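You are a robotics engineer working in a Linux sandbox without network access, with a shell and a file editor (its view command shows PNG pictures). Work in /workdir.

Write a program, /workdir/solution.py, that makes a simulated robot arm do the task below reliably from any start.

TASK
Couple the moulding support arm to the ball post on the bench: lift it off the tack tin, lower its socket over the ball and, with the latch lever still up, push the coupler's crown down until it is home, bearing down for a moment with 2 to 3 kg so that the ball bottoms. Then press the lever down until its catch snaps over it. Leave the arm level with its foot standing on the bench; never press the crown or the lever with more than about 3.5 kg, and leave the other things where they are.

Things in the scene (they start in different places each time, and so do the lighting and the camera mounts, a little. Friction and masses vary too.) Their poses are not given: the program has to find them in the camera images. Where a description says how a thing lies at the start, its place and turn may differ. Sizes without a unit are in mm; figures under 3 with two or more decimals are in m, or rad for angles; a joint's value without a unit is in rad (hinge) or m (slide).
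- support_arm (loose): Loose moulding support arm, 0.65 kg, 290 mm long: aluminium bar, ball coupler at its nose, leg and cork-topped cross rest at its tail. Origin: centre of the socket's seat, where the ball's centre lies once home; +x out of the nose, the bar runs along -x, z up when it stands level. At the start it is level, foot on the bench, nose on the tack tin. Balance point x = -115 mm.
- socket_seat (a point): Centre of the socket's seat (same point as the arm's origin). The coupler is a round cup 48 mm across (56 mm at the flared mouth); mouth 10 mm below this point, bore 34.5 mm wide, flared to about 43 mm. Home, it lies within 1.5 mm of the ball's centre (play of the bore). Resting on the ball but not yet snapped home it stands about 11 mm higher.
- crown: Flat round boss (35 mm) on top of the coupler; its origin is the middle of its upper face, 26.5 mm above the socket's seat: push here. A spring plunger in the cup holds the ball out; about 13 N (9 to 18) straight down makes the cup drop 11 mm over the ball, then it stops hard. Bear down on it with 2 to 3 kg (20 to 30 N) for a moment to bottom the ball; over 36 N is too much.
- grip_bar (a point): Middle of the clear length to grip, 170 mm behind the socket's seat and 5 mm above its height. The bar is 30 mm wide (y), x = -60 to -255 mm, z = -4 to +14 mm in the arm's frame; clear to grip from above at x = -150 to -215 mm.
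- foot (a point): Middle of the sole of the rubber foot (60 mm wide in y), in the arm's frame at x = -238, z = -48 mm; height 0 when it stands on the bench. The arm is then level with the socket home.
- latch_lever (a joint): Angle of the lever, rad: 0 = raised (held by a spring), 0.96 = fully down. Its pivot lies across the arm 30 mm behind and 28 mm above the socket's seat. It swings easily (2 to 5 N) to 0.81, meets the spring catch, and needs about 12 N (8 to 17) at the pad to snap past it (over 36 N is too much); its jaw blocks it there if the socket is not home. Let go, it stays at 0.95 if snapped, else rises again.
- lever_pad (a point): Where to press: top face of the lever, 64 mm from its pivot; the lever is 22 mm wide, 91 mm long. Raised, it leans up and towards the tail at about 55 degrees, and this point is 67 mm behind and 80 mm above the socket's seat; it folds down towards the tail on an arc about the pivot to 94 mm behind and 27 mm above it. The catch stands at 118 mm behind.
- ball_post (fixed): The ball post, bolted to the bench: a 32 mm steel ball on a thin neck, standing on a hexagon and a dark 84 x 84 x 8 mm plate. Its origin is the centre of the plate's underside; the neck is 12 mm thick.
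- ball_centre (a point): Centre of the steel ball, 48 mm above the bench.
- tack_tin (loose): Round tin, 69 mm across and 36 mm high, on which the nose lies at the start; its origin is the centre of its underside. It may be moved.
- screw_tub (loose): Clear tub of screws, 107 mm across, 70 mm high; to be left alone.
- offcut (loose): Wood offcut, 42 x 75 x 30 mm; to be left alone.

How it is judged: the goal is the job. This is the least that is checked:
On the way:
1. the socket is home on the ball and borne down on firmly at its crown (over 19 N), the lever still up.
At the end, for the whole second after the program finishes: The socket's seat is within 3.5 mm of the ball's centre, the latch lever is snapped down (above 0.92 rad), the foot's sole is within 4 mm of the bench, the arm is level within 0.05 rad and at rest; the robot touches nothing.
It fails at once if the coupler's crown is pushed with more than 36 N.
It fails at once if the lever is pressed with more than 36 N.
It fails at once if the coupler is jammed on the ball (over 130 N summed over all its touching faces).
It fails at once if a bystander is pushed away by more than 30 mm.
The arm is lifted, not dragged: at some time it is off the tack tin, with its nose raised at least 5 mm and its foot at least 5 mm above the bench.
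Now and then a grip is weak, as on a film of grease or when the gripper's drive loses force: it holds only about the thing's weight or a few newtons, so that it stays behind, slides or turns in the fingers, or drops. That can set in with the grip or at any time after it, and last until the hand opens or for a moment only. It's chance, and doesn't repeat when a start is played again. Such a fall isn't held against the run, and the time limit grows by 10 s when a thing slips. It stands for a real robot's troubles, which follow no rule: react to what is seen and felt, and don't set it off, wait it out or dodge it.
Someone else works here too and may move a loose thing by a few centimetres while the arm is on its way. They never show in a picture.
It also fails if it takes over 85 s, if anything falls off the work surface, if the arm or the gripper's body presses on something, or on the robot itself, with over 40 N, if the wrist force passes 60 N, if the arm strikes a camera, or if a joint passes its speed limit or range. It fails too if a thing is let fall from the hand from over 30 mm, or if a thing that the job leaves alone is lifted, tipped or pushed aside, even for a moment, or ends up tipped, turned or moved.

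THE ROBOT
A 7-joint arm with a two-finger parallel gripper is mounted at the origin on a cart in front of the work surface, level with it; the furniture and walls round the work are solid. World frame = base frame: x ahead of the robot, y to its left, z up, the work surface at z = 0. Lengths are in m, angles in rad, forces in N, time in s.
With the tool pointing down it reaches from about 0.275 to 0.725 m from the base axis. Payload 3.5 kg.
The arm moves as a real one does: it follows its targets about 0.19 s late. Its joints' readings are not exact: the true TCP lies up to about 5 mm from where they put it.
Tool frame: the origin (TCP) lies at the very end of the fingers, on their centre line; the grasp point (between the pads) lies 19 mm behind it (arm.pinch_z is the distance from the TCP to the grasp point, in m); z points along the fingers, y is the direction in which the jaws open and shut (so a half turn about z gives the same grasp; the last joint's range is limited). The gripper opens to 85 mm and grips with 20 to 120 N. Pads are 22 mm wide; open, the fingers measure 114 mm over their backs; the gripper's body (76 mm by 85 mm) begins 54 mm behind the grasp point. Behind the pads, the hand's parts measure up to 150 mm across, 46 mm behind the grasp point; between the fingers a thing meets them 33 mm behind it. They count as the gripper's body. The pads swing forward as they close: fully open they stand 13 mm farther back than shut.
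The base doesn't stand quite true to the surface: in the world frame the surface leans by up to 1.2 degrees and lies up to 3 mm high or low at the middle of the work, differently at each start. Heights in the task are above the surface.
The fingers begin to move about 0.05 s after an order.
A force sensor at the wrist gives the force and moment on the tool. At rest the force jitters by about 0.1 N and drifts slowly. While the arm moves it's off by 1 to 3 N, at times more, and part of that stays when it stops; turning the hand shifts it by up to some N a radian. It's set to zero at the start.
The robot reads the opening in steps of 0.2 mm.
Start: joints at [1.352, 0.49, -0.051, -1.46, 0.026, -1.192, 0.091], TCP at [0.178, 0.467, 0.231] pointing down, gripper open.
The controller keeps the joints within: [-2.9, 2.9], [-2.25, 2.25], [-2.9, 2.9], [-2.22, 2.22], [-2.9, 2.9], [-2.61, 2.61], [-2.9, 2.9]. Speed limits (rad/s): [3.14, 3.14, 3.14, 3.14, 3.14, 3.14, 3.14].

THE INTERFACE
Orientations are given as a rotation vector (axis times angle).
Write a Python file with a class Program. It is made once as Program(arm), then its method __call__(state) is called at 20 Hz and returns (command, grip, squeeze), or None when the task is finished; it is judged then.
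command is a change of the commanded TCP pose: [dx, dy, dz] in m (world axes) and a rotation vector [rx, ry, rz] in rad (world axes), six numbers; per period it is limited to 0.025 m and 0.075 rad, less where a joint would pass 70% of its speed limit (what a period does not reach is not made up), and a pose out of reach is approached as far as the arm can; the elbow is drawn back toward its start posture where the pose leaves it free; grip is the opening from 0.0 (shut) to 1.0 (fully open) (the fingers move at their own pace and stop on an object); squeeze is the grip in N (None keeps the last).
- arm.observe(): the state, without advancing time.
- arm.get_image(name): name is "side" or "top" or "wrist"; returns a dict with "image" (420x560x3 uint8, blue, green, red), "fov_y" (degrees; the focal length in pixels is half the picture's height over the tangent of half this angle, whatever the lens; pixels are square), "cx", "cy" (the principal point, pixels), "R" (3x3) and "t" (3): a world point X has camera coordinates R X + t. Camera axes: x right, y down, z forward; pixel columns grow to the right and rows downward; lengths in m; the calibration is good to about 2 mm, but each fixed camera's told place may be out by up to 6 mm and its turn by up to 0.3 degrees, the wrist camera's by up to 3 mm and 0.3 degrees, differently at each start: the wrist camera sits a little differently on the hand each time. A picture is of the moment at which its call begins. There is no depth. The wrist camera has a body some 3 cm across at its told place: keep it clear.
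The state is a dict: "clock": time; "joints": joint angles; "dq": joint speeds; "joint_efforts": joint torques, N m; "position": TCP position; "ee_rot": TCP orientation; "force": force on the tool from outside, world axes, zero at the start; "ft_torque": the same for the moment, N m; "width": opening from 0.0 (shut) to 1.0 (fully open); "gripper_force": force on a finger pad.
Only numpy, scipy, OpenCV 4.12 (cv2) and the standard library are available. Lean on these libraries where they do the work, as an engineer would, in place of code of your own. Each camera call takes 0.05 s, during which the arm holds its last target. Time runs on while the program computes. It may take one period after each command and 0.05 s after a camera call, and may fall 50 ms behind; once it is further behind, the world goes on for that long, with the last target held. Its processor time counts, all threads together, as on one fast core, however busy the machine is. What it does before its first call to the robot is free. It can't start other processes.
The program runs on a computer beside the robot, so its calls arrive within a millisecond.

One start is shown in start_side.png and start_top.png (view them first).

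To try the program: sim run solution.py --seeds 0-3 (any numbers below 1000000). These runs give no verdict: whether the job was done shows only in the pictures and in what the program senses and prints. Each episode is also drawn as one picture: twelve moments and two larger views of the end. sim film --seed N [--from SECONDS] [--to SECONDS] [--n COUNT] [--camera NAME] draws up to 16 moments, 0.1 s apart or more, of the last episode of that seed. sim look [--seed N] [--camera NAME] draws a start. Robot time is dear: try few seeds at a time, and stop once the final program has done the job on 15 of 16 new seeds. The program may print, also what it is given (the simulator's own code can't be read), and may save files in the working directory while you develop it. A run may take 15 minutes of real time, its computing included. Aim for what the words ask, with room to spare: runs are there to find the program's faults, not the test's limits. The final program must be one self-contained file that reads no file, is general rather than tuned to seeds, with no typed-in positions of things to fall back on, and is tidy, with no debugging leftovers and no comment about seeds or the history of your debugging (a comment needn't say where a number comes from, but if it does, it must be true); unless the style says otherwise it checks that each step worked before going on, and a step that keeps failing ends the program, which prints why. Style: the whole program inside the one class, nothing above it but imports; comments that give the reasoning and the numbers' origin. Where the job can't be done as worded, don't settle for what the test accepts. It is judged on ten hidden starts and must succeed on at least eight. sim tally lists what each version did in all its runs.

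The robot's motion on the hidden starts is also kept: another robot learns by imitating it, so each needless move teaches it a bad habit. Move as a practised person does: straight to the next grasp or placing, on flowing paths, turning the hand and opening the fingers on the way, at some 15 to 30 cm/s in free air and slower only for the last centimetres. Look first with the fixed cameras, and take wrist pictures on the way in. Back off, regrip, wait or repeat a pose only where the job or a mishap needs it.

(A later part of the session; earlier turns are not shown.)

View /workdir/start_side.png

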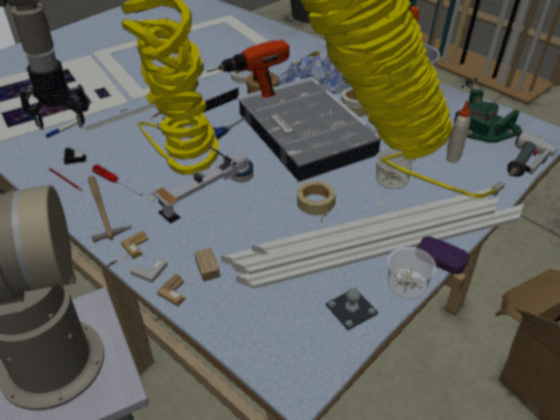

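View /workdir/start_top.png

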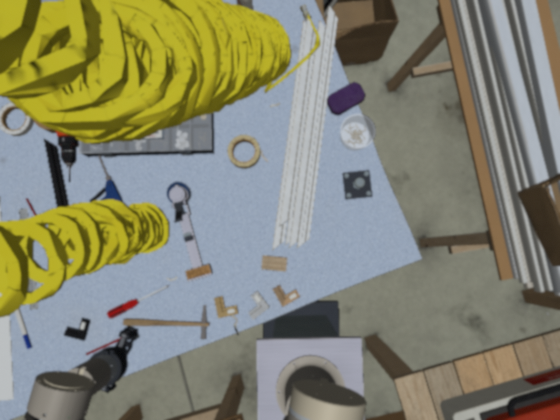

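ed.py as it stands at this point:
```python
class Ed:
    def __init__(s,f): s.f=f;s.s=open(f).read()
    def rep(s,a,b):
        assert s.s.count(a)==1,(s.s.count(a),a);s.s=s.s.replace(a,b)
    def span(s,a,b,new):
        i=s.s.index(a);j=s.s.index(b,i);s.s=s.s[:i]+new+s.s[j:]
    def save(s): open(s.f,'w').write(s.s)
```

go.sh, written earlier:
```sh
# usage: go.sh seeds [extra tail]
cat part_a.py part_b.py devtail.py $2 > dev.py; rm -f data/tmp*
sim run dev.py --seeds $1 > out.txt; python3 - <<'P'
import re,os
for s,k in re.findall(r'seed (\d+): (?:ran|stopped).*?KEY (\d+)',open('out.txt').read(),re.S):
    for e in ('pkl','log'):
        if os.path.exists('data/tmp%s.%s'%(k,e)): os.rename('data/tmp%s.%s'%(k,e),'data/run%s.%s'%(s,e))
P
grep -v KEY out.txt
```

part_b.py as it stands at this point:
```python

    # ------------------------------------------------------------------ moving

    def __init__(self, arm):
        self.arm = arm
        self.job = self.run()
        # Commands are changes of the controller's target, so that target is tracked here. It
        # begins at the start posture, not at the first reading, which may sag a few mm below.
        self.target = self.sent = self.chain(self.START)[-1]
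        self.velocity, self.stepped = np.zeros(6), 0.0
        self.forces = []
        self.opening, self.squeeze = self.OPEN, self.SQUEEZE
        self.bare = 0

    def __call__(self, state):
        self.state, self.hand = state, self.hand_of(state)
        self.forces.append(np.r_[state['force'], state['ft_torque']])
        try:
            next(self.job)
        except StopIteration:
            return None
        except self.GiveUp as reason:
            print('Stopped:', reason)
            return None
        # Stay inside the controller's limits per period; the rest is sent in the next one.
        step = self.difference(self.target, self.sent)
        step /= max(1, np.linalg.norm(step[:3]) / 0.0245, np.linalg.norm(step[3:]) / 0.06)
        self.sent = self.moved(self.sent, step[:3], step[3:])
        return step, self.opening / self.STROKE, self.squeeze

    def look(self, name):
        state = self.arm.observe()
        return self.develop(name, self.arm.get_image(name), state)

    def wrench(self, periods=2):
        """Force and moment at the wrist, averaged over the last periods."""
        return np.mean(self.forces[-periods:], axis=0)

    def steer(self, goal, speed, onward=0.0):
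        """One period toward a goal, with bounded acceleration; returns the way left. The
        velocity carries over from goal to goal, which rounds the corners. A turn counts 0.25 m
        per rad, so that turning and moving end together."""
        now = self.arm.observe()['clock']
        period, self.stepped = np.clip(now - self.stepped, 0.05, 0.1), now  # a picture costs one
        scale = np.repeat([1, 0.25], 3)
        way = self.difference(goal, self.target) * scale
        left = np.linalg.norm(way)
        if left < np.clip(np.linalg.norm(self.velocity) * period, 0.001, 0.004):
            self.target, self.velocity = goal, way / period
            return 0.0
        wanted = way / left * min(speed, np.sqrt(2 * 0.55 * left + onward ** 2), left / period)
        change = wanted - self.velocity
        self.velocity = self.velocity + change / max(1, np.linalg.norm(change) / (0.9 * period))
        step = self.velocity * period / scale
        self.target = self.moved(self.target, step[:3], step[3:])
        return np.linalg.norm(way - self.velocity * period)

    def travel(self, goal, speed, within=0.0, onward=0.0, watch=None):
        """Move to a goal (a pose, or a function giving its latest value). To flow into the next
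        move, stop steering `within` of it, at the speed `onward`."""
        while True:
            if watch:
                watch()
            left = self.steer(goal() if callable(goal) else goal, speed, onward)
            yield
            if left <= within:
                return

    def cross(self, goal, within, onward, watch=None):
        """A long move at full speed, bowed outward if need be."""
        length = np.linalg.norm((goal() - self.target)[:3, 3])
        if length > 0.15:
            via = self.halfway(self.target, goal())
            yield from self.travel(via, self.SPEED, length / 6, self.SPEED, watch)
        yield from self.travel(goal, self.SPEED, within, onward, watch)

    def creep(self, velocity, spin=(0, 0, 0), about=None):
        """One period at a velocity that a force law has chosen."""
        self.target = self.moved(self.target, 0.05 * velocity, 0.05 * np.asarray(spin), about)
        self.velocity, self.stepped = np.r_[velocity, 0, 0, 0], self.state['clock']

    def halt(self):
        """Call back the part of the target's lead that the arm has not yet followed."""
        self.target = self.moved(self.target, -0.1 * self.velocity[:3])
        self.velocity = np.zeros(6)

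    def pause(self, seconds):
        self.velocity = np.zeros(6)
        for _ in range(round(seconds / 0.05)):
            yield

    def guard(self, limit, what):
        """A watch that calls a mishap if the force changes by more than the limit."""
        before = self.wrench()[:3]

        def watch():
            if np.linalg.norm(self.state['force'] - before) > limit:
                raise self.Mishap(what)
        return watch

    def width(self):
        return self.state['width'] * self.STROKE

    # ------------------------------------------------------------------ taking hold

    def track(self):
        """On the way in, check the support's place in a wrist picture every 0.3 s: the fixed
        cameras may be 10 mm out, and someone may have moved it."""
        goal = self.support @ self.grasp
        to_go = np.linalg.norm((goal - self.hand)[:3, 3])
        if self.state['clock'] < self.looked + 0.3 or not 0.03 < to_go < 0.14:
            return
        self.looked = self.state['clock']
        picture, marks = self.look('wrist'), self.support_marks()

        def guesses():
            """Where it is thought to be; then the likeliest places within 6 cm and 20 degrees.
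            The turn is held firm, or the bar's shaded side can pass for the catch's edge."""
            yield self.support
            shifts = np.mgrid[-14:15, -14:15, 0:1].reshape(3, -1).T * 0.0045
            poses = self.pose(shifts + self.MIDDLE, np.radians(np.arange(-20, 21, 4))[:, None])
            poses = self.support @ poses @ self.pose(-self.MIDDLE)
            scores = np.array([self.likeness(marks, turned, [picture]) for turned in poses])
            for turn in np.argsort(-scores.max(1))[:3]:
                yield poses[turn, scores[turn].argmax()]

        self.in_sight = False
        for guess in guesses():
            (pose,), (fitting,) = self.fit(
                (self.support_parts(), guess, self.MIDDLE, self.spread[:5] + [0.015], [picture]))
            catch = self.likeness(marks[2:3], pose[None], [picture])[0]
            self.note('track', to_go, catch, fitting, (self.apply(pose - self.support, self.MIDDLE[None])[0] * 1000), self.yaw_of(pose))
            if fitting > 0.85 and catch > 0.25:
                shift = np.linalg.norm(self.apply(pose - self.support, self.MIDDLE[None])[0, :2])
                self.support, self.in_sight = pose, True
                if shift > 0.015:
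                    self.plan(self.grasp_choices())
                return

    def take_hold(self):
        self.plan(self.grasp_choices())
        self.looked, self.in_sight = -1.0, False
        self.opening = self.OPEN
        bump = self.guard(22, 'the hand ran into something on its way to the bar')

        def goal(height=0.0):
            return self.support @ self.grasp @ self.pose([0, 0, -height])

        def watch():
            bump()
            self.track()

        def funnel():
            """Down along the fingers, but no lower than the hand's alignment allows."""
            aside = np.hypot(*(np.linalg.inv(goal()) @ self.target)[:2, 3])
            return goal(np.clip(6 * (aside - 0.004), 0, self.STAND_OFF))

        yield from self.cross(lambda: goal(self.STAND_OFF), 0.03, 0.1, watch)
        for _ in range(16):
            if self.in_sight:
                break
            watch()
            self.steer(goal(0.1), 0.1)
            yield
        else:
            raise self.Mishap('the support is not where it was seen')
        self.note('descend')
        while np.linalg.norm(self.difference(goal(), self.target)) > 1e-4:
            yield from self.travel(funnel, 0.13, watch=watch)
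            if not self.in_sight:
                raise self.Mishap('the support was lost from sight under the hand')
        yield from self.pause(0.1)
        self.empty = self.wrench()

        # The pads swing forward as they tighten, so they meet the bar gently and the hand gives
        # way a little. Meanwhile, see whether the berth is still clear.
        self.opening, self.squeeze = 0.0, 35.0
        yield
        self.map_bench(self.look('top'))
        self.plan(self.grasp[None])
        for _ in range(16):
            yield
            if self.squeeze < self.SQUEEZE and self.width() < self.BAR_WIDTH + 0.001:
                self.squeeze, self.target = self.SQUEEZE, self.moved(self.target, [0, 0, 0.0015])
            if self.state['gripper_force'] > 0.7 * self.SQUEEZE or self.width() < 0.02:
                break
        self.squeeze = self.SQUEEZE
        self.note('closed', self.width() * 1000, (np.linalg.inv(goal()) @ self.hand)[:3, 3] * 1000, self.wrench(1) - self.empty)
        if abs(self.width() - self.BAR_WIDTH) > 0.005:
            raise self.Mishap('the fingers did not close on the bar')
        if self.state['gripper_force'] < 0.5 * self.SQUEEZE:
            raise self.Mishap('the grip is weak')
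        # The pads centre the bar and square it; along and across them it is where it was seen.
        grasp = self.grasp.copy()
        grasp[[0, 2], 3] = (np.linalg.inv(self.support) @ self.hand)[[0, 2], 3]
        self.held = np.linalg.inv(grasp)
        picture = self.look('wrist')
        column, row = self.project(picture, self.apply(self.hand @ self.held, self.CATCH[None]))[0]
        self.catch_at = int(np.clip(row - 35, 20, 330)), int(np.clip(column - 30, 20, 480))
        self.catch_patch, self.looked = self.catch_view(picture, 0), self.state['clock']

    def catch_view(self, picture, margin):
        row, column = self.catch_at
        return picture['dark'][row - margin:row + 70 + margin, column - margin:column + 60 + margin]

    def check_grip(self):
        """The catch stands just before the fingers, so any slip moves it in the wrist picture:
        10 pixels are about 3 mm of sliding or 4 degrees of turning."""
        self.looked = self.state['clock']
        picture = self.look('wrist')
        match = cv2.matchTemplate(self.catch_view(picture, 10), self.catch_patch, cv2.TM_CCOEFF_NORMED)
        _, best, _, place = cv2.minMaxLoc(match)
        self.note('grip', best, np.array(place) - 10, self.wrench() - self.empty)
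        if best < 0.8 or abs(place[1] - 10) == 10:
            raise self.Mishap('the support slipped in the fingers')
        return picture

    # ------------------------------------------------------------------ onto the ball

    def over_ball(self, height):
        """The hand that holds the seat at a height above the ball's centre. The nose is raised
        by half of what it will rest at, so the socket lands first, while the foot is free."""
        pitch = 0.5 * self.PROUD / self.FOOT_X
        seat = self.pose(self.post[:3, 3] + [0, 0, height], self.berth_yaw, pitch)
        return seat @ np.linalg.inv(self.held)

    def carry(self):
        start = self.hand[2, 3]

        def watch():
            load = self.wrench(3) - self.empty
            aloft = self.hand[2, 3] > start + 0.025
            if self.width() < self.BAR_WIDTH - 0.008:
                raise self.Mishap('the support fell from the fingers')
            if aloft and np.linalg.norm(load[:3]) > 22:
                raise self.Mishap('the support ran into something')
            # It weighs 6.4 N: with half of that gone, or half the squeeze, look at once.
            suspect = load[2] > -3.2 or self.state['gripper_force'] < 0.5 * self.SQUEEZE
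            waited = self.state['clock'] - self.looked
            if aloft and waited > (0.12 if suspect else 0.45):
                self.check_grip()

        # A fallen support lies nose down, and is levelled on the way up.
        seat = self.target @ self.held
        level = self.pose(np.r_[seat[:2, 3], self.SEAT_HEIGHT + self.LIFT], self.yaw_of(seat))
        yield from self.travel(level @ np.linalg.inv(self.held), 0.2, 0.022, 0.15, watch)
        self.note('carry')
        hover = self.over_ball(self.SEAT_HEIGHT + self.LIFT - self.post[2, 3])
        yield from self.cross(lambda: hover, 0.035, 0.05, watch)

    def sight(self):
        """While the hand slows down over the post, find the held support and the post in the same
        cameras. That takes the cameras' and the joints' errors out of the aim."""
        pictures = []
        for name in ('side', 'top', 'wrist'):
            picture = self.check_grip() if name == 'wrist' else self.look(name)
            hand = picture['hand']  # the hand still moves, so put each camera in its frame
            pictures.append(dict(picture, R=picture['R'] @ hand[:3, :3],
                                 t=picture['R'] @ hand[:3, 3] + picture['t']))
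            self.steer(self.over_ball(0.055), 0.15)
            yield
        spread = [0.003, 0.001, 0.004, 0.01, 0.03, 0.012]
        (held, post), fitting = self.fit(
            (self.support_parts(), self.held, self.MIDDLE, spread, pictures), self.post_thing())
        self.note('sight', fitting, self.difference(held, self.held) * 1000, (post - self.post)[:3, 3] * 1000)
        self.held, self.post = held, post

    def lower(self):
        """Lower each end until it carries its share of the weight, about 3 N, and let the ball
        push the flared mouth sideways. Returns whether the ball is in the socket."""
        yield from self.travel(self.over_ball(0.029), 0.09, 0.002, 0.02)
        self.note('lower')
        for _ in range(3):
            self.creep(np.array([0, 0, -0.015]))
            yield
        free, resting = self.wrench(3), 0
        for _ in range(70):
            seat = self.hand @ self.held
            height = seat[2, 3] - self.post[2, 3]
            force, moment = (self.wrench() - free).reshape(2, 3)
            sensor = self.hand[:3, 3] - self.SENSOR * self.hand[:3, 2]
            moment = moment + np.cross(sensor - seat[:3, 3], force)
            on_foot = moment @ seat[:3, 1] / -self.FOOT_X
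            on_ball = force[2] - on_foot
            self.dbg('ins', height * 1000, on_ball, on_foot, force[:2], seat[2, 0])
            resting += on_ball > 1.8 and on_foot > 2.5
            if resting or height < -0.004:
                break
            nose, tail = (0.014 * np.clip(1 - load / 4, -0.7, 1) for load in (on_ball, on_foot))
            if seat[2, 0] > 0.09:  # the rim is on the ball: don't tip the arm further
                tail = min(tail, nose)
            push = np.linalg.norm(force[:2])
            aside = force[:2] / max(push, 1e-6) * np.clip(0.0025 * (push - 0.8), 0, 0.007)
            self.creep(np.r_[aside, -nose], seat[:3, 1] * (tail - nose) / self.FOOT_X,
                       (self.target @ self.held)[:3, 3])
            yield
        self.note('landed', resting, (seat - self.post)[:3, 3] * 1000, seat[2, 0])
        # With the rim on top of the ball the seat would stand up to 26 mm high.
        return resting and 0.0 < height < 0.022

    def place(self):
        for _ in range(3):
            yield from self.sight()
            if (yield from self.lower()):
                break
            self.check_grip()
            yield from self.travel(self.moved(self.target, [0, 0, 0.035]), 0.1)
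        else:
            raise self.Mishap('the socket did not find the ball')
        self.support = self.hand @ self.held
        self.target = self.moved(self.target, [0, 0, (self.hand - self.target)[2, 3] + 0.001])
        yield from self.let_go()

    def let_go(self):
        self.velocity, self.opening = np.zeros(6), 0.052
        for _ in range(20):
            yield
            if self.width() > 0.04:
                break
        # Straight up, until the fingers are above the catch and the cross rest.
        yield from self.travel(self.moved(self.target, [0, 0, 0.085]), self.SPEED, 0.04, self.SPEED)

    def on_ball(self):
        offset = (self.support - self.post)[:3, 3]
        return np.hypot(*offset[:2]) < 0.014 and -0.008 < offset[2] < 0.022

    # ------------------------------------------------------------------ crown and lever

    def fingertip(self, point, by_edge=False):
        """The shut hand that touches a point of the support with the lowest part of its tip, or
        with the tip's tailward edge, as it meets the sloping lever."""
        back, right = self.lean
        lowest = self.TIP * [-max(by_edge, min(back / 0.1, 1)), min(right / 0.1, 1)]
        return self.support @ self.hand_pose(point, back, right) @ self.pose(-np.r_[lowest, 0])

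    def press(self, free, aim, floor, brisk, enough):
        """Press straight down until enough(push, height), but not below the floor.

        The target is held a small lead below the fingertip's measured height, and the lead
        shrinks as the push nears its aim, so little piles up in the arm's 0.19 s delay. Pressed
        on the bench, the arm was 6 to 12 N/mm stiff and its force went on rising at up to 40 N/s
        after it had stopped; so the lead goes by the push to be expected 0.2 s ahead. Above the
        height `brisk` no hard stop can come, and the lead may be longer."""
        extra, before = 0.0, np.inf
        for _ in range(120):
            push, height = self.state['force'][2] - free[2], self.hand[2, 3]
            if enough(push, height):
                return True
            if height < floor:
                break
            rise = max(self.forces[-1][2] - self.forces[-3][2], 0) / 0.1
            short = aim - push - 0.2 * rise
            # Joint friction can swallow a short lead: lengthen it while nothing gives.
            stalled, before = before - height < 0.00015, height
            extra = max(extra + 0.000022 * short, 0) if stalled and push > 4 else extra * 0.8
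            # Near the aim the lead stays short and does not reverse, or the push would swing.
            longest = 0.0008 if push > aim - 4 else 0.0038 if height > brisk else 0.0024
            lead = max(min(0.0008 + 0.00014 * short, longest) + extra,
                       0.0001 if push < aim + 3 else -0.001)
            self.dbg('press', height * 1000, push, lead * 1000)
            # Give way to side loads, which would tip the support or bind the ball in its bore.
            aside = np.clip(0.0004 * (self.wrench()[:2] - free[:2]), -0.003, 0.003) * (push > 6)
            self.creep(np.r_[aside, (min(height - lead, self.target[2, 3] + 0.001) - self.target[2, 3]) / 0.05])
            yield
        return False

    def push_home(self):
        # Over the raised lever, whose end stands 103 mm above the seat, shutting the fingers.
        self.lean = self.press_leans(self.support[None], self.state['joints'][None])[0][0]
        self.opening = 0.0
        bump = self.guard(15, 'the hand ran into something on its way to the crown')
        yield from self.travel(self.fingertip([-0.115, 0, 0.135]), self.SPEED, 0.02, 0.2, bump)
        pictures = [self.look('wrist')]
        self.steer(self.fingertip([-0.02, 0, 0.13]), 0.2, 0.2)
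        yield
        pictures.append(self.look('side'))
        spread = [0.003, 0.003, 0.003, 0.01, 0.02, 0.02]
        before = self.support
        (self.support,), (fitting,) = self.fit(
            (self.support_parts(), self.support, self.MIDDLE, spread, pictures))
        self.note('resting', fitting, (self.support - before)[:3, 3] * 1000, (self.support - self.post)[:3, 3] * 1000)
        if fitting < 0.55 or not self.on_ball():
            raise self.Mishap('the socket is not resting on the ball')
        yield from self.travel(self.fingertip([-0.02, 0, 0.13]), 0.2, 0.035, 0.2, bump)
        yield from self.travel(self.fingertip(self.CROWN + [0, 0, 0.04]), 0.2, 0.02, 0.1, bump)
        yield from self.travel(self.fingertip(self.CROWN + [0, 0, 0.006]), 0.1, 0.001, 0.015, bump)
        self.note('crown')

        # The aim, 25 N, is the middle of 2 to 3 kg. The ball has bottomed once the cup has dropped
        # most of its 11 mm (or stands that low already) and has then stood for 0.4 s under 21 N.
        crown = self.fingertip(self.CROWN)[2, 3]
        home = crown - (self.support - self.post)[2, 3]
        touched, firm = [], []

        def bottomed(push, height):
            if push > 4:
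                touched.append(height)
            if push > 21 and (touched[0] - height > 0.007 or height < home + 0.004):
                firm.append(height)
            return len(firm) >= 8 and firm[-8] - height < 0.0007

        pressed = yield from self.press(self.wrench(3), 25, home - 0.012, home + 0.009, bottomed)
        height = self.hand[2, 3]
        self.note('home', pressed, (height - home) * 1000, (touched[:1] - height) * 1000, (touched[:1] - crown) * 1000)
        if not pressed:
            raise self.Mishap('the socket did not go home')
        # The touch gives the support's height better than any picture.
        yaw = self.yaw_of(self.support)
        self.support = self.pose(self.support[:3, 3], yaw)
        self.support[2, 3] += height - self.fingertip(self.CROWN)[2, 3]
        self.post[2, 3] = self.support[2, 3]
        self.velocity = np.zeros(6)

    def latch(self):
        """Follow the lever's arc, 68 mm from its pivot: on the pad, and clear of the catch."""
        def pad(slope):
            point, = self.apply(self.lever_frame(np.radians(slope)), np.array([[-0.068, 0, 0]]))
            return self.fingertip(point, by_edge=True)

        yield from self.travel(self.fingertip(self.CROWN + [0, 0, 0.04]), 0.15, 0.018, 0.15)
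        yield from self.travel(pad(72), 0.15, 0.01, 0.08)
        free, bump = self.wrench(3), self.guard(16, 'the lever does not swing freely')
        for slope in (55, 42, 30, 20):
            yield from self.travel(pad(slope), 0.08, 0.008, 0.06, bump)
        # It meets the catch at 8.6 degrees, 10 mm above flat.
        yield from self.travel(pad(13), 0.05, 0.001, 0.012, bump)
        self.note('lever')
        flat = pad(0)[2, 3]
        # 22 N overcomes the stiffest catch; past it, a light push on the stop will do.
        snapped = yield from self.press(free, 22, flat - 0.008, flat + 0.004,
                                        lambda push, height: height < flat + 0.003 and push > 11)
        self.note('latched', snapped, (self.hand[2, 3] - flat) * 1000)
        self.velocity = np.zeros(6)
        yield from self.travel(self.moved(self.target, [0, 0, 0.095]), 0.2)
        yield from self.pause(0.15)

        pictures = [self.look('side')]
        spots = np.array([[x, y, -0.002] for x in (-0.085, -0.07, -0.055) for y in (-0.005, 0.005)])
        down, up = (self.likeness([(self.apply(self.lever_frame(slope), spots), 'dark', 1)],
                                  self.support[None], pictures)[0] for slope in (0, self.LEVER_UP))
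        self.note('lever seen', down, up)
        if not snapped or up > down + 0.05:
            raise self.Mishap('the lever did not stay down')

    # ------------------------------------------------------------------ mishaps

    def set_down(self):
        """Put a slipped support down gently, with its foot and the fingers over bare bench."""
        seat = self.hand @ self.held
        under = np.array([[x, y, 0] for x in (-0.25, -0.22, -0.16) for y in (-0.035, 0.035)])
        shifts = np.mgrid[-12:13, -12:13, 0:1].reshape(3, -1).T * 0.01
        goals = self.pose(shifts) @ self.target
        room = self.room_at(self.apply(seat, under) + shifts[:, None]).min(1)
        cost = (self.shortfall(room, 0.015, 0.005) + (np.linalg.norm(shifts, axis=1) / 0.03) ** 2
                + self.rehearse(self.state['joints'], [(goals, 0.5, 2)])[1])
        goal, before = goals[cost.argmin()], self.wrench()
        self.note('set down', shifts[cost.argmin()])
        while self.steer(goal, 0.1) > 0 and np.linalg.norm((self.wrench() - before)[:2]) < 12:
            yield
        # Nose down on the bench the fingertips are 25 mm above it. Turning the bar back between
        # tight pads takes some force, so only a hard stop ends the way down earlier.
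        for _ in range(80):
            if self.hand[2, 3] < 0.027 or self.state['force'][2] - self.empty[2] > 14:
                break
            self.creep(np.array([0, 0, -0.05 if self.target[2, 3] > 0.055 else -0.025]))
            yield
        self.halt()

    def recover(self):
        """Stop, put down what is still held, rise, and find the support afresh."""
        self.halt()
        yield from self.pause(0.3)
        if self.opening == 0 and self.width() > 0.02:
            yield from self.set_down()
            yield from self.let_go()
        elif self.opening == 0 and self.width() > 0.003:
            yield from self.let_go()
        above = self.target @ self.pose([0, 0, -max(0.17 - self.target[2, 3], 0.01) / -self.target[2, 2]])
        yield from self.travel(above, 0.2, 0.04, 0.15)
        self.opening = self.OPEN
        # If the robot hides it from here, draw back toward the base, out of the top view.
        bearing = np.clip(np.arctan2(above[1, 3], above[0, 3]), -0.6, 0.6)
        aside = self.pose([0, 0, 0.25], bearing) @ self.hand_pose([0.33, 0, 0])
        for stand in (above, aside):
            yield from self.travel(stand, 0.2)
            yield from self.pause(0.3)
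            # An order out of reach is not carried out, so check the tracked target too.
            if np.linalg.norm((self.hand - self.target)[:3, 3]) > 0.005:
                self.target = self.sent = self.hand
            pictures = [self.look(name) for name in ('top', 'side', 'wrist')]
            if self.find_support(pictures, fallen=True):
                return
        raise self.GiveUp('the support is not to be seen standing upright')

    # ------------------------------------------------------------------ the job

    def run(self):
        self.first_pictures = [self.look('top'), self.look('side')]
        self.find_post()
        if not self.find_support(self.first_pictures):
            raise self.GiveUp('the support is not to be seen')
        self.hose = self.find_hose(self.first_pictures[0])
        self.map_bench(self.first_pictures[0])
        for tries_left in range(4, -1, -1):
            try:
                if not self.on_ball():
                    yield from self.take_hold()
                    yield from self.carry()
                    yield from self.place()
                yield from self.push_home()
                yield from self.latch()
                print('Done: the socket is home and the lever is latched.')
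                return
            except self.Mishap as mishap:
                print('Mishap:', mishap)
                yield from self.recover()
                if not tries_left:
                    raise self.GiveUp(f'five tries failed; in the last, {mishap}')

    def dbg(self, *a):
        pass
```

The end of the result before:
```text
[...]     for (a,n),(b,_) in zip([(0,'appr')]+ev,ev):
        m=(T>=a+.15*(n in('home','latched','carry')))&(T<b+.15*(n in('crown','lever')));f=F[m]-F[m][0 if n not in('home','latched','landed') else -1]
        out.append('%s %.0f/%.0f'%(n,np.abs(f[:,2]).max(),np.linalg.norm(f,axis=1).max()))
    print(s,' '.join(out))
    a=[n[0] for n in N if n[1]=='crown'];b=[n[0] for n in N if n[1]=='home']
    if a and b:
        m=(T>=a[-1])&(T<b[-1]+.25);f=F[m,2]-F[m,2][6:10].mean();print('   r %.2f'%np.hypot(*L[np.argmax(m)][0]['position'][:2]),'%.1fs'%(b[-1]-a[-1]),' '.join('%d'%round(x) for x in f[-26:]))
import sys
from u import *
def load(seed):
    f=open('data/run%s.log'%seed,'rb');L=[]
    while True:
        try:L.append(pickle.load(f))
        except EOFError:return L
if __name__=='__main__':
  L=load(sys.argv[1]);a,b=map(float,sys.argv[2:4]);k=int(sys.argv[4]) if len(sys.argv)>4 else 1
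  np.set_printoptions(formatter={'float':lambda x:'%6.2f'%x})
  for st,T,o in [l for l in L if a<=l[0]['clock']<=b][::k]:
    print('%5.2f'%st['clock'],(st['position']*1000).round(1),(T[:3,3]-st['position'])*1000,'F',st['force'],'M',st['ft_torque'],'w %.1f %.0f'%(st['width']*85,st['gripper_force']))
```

```bash
cd /workdir && sed -n 268,338p part_a.py; echo ------; sed -n 298,316p part_b.py; sim tally | tail -30
```

```text
                total += sign * (value * self.sample(picture['clear'], group)).mean(1)
        return total / len(pictures)

    def search(self, marks, anchor, places, yaws, pitch, pictures):
        """The best pose with the anchor point on one of the places, and its likeness."""
        poses = self.pose(places[:, None], yaws[None], pitch).reshape(-1, 4, 4)
        poses = poses @ self.pose(-anchor)
        score = np.concatenate([self.likeness(marks, poses[k:k + 8000], pictures)
                                for k in range(0, len(poses), 8000)])
        return poses[score.argmax()], score.max()

    def patches(self, picture, shade, level, height):
        """Places within reach, on a 6 mm lattice, where a map is above a level."""
        xs, ys = np.meshgrid(np.arange(0.2, 0.74, 0.006), np.arange(-0.6, 0.6, 0.006))
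        places = np.dstack([xs, ys, np.full_like(xs, height)])
        pixels = self.project(picture, places)
        shown = (self.sample(picture[shade], pixels) > level) * self.sample(picture['clear'], pixels)
        return places[(cv2.erode(shown, np.ones((2, 2))) > 0) & (np.hypot(xs, ys) < 0.76)]

    def outline(self, parts, pose, picture):
        """The parts' visible outlines: world points, outward picture normals, map names."""
        labels = np.zeros_like(picture['clear'])
        points, normals, owners = [], [], []
        for number, (corners, shade) in enumerate(parts, 1):
            corners = self.apply(pose, corners)
            pixels = self.project(picture, corners)
            hull = cv2.convexHull(pixels.astype(np.float32), returnPoints=False).ravel()
            cv2.fillConvexPoly(labels, pixels[hull].round().astype(np.int32), number)
            for a, b in zip(hull, np.roll(hull, -1)) if shade else ():
                along = pixels[b] - pixels[a]
                length = np.hypot(*along)
                count = min(int(length / 2), 10)
                if count:
                    share = (np.arange(count)[:, None] + 1) / (count + 1)
                    points.append(corners[a] + share * (corners[b] - corners[a]))
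                    normals += [(along[1] / length, -along[0] / length)] * count
                    owners += [number] * count
        if not points:
            return np.zeros((0, 3)), np.zeros((0, 2)), np.zeros(0)
        points, normals, owners = np.concatenate(points), np.array(normals), np.array(owners)
        beside = self.project(picture, points)[:, None] + normals[:, None] * [[-2], [0], [2]]
        above = cv2.remap(labels, beside.astype(np.float32), None, cv2.INTER_NEAREST)
        shown = (above.max(1) <= owners) & (self.sample(picture['clear'], beside).min(1) > 0)
        shades = np.array([str(shade) for _, shade in parts])[owners - 1]
        return points[shown], normals[shown], shades[shown]

    def edge_misses(self, parts, pose, picture, window):
        """For each outline point, how many pixels outward the real edge lies (NaN: none within
        the window), and how many pixels outward the point goes per metre it is moved."""
        points, normals, shades = self.outline(parts, pose, picture)
        if not len(points):
            return points, np.zeros(0), points
        seen = points @ picture['R'].T + picture['t']
        scale = picture['f'] / seen[:, 2:]
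        span = max(window * np.median(scale), 2.0)
        steps = np.arange(-np.ceil(span) - 1, np.ceil(span) + 1.1, 0.5)
        lines = self.project(picture, points)[:, None] + normals[:, None] * steps[:, None]
        profile = np.where((shades == 'dark')[:, None], self.sample(picture['dark'], lines),
                           self.sample(picture['orange'], lines))
        fall, steps = profile[:, :-2] - profile[:, 2:], steps[1:-1]
        best = (fall * np.exp(-0.5 * (steps / span) ** 2))[:, 1:-1].argmax(1) + 1
        before, peak, after = (fall[np.arange(len(best)), best + k] for k in (-1, 0, 1))
        between = 0.25 * (after - before) / np.maximum(2 * peak - before - after, 1e-6)
        misses = np.where(peak > 0.05, steps[best] + np.clip(between, -0.5, 0.5), np.nan)
        inward = (normals * seen[:, :2]).sum(1) / seen[:, 2]
        return points, misses, (scale * np.c_[normals, -inward]) @ picture['R']

    def fit(self, *things):
        """Fit the things' outlines to the edges in their pictures.

        A thing is (parts, pose, centre, spread, pictures); spread is the uncertainty of its
------
        # With the rim on top of the ball the seat would stand up to 26 mm high.
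        return resting and 0.0 < height < 0.022

    def place(self):
        for _ in range(3):
            yield from self.sight()
            if (yield from self.lower()):
                break
            self.check_grip()
            yield from self.travel(self.moved(self.target, [0, 0, 0.035]), 0.1)
        else:
            raise self.Mishap('the socket did not find the ball')
        self.support = self.hand @ self.held
        self.target = self.moved(self.target, [0, 0, (self.hand - self.target)[2, 3] + 0.001])
        yield from self.let_go()

    def let_go(self):
        self.velocity, self.opening = np.zeros(6), 0.052
        for _ in range(20):
versions 1-5: 55 runs
version 6, probe3.py: 1 runs, on seeds 10; peak wrist force 24 N, highest fall 0 mm, largest shift of a thing to be left alone 0 mm
version 7, dev.py: 1 runs, on seeds 12; peak wrist force 30 N, highest fall 0 mm, largest shift of a thing to be left alone 0 mm
version 8, dev.py: 1 runs, on seeds 12; peak wrist force 6 N, highest fall 0 mm, largest shift of a thing to be left alone 0 mm
version 9, dev.py: 1 runs, on seeds 39; peak wrist force 37 N, highest fall 0 mm, largest shift of a thing to be left alone 0 mm
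version 10, dev.py: 1 runs, on seeds 17; peak wrist force 28 N, highest fall 0 mm, largest shift of a thing to be left alone 0 mm
version 11, dev.py: 4 runs, on seeds 0,5,9,13; peak wrist force 29 N, highest fall 0 mm, largest shift of a thing to be left alone 0 mm
version 12, dev.py: 4 runs, on seeds 3,9,13,17; peak wrist force 33 N, highest fall 0 mm, largest shift of a thing to be left alone 0 mm
version 13, dev.py: 1 runs, on seeds 1; peak wrist force 52 N, highest fall 0 mm, largest shift of a thing to be left alone 0 mm
version 14, dev.py: 6 runs, on seeds 1,3,9-10,19,22; peak wrist force 26 N, highest fall 0 mm, largest shift of a thing to be left alone 0 mm
version 15, dev.py: 1 runs, on seeds 8; peak wrist force 51 N, highest fall 0 mm, largest shift of a thing to be left alone 0 mm
version 16, dev.py: 1 runs, on seeds 12; peak wrist force 34 N, highest fall 39 mm, largest shift of a thing to be left alone 103 mm
version 17, dev.py: 1 runs, on seeds 11; peak wrist force 24 N, highest fall 39 mm, largest shift of a thing to be left alone 18 mm
The program as it stands hasn't run.
```

```bash
cd /workdir && cat > e9.py <<'E'
from ed import Ed
e=Ed('part_b.py')
e.span("    def set_down(self):","    # ------------------------------------------------------------------ the job",'''    def set_down(self):
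        """Put down a support that has slipped but is still between the pads. Its nose has most
        likely swung down onto whatever is below, so it is shifted no more than it takes to get
        the foot and fingers over bare bench, and not so that the nose ploughs into things."""
        seat = self.hand @ self.held
        # The place it came from is free, though the map still shows the support itself there.
        if np.linalg.norm((seat - self.support)[:2, 3]) > 0.03:
            shifts = np.mgrid[-12:13, -12:13, 0:1].reshape(3, -1).T * 0.01
            goals = self.pose(shifts) @ self.target
            tail = self.apply(seat, self.box(-250, -160, 35, 0, 0)[::2])
            nose = self.apply(seat, np.array([[-0.04, 0, 0], [0, 0, 0]]))
            swept = np.concatenate([nose + share * shifts[:, None] for share in (0.3, 0.6, 1)], 1)
            nose_room = min(self.room_at(nose[None]).min(), 0.035)
            cost = (self.shortfall(self.room_at(tail + shifts[:, None]).min(1), 0.015, 0.005)
                    + self.shortfall(self.room_at(swept).min(1), nose_room, 0.005)
                    + (np.linalg.norm(shifts, axis=1) / 0.03) ** 2
                    + self.rehearse(self.state['joints'], [(goals, 0.5, 2)])[1])
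            goal, before = goals[cost.argmin()], self.wrench()
            self.note('set down', shifts[cost.argmin()])
            while self.steer(goal, 0.08) > 0 and np.linalg.norm((self.wrench() - before)[:2]) < 8:
                yield
        # In slack pads the bar turns level easily, so only the foot's landing pushes back. Nose
        # down on the bench, the fingertips are 25 mm above it.
        self.squeeze = 25.0
        yield from self.press(self.empty, 18, 0.02, 0.04, lambda push, _: push > 6 or self.width() < 0.02)
        self.note('down', self.hand[2, 3], self.wrench() - self.empty)

    def recover(self):
        """Stop, put down what is still held, draw back, and find the support afresh."""
        self.halt()
        yield from self.pause(0.3)
        if self.opening == 0 and self.width() > 0.02:
            yield from self.set_down()
        if self.opening == 0 and self.width() > 0.01:
            yield from self.let_go()
        # Back along the fingers until they are above the raised lever's end.
        rise = max(0.17 - self.target[2, 3], 0.01)
        above = self.target @ self.pose([0, 0, rise / self.target[2, 2]])
        yield from self.travel(above, 0.2, 0.03, 0.15)
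        self.opening = self.OPEN
        # Drawn in toward the base, the robot hides little; if it still does, try the other side.
        bearing = np.clip(np.arctan2(above[1, 3], above[0, 3]), -0.6, 0.6)
        for turn in (bearing, bearing - np.copysign(0.7, bearing)):
            stand = self.pose([0, 0, 0.25], turn) @ self.hand_pose([0.33, 0, 0])
            yield from self.travel(stand, self.SPEED)
            yield from self.pause(0.3)
            # An order out of reach is not carried out, so check the tracked target too.
            if np.linalg.norm((self.hand - self.target)[:3, 3]) > 0.005:
                self.target = self.sent = self.hand
            pictures = [self.look(name) for name in ('top', 'side', 'wrist')]
            if self.find_support(pictures, fallen=True):
                return
        raise self.GiveUp('the support is not to be seen standing upright')

''')
e.save()
E
python3 e9.py
cat > sl.sh <<'E'
(cat tail_slip.tmpl; echo "CFG=$2") > tail_slip.py; bash go.sh $1 tail_slip.py | grep -v "track\|  post\|descend"
E
bash sl.sh 12 "('carry',.5,99,29.8)"
```

```text
seed 12: ran (34.48 s, 0.97 s of it while the program computed)
  peaks (forces smoothed over 0.04 s; joint_speed as a share of its limit): {'wrist_N': 26.42, 'joint_speed': 0.25}
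  printed:
    0.10 post 0.450 1.000
    0.15 support 1.578 0.967 [0.587 0.178 0.04 ] [-0.425 -0.01   0.002]
    0.15 plan 0.163 -0.162 6.000 -23.032
    3.25 plan 0.122 -0.162 6.000 -23.032
    3.50 closed 27.716 [ 0.075 -0.397 -1.217] [-7.004  4.186 27.948  0.295  0.963 -0.031]
    3.90 carry
    4.00 grip 0.998 [ 0 -1] [ 0.371  1.375 -7.072  0.236  0.403  0.02 ]
    4.45 grip 0.998 [ 0 -1] [-0.113  1.238 -6.719  0.216  0.436  0.004]
    4.60 grip 0.997 [ 0 -1] [-0.21  -0.412 -5.362  0.062  0.333 -0.025]
    4.75 grip 0.201 [-10 -10] [-2.34  -0.134 -3.349 -0.081  0.418  0.002]
    Mishap: the support slipped in the fingers
    5.05 set down [ 0.   -0.01  0.  ]
    8.75 down 0.063 [-0.29  -0.27   5.83  -0.216  0.014 -0.058]
    10.90 support 1.004 0.905 [0.584 0.027 0.064] [-0.434 -0.075  0.004]
    11.03 support 0.963 0.911 [0.584 0.027 0.063] [-0.434 -0.073  0.004]
    11.17 support 0.952 0.855 [0.584 0.028 0.057] [-0.431 -0.047  0.015]
    11.32 support 0.946 0.820 [0.584 0.028 0.054] [-0.431 -0.03   0.009]
    11.32 plan 0.012 -0.162 0.000 -26.126
    13.22 plan 0.013 -0.162 0.000 -23.126
    13.47 closed 27.716 [ 0.383 -0.241 -1.379] [-3.024  0.482 15.672  0.182  0.321  0.103]
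    13.82 carry
    13.93 grip 0.747 [ -5 -10] [-0.089 -1.189 -3.287 -0.072  0.024 -0.066]
    Mishap: the support slipped in the fingers
    16.24 support 1.094 0.931 [0.577 0.025 0.064] [-0.459 -0.074  0.001]
    16.36 support 1.095 0.941 [0.577 0.025 0.063] [-0.459 -0.073  0.001]
    16.48 support 1.088 0.936 [0.577 0.025 0.063] [-0.459 -0.071  0.003]
    16.57 support 1.093 0.951 [0.577 0.025 0.063] [-0.459 -0.07   0.004]
    16.57 plan 0.010 -0.162 0.000 -26.173
    18.48 plan 0.011 -0.162 0.000 -26.173
    18.73 closed 27.716 [ 0.445 -0.18  -1.422] [-3.37   1.084 17.219  0.124  0.406  0.063]
    19.07 carry
    19.27 grip 0.999 [ 0 -1] [-0.743  0.712 -6.489  0.207  0.29   0.016]
    19.77 grip 0.998 [ 0 -1] [-0.363  0.344 -6.645  0.15   0.292  0.02 ]
    20.18 grip 0.999 [ 0 -1] [-0.091 -1.531 -5.419 -0.159  0.239 -0.037]
    20.23 sight [0.776 0.983] [-1.004  0.663  3.403  2.287 -6.351  7.06 ] [-2.563 -1.592 -0.288]
    20.52 lower
    22.73 landed 1 [ 1.359 -0.486 10.315] 0.054
    23.62 resting 0.888 [ 1.141 -0.124  1.096] [ 2.501 -0.61  11.411]
    24.73 crown
    28.68 home True 0.019 [9.8] [-1.592]
    30.27 lever
    32.33 latched True -2.157
    33.17 lever seen 0.550 0.007
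    Done: the socket is home and the lever is latched.
seed 12 drawn, picture: /workdir/pics/film_79_12.png
1 run
```

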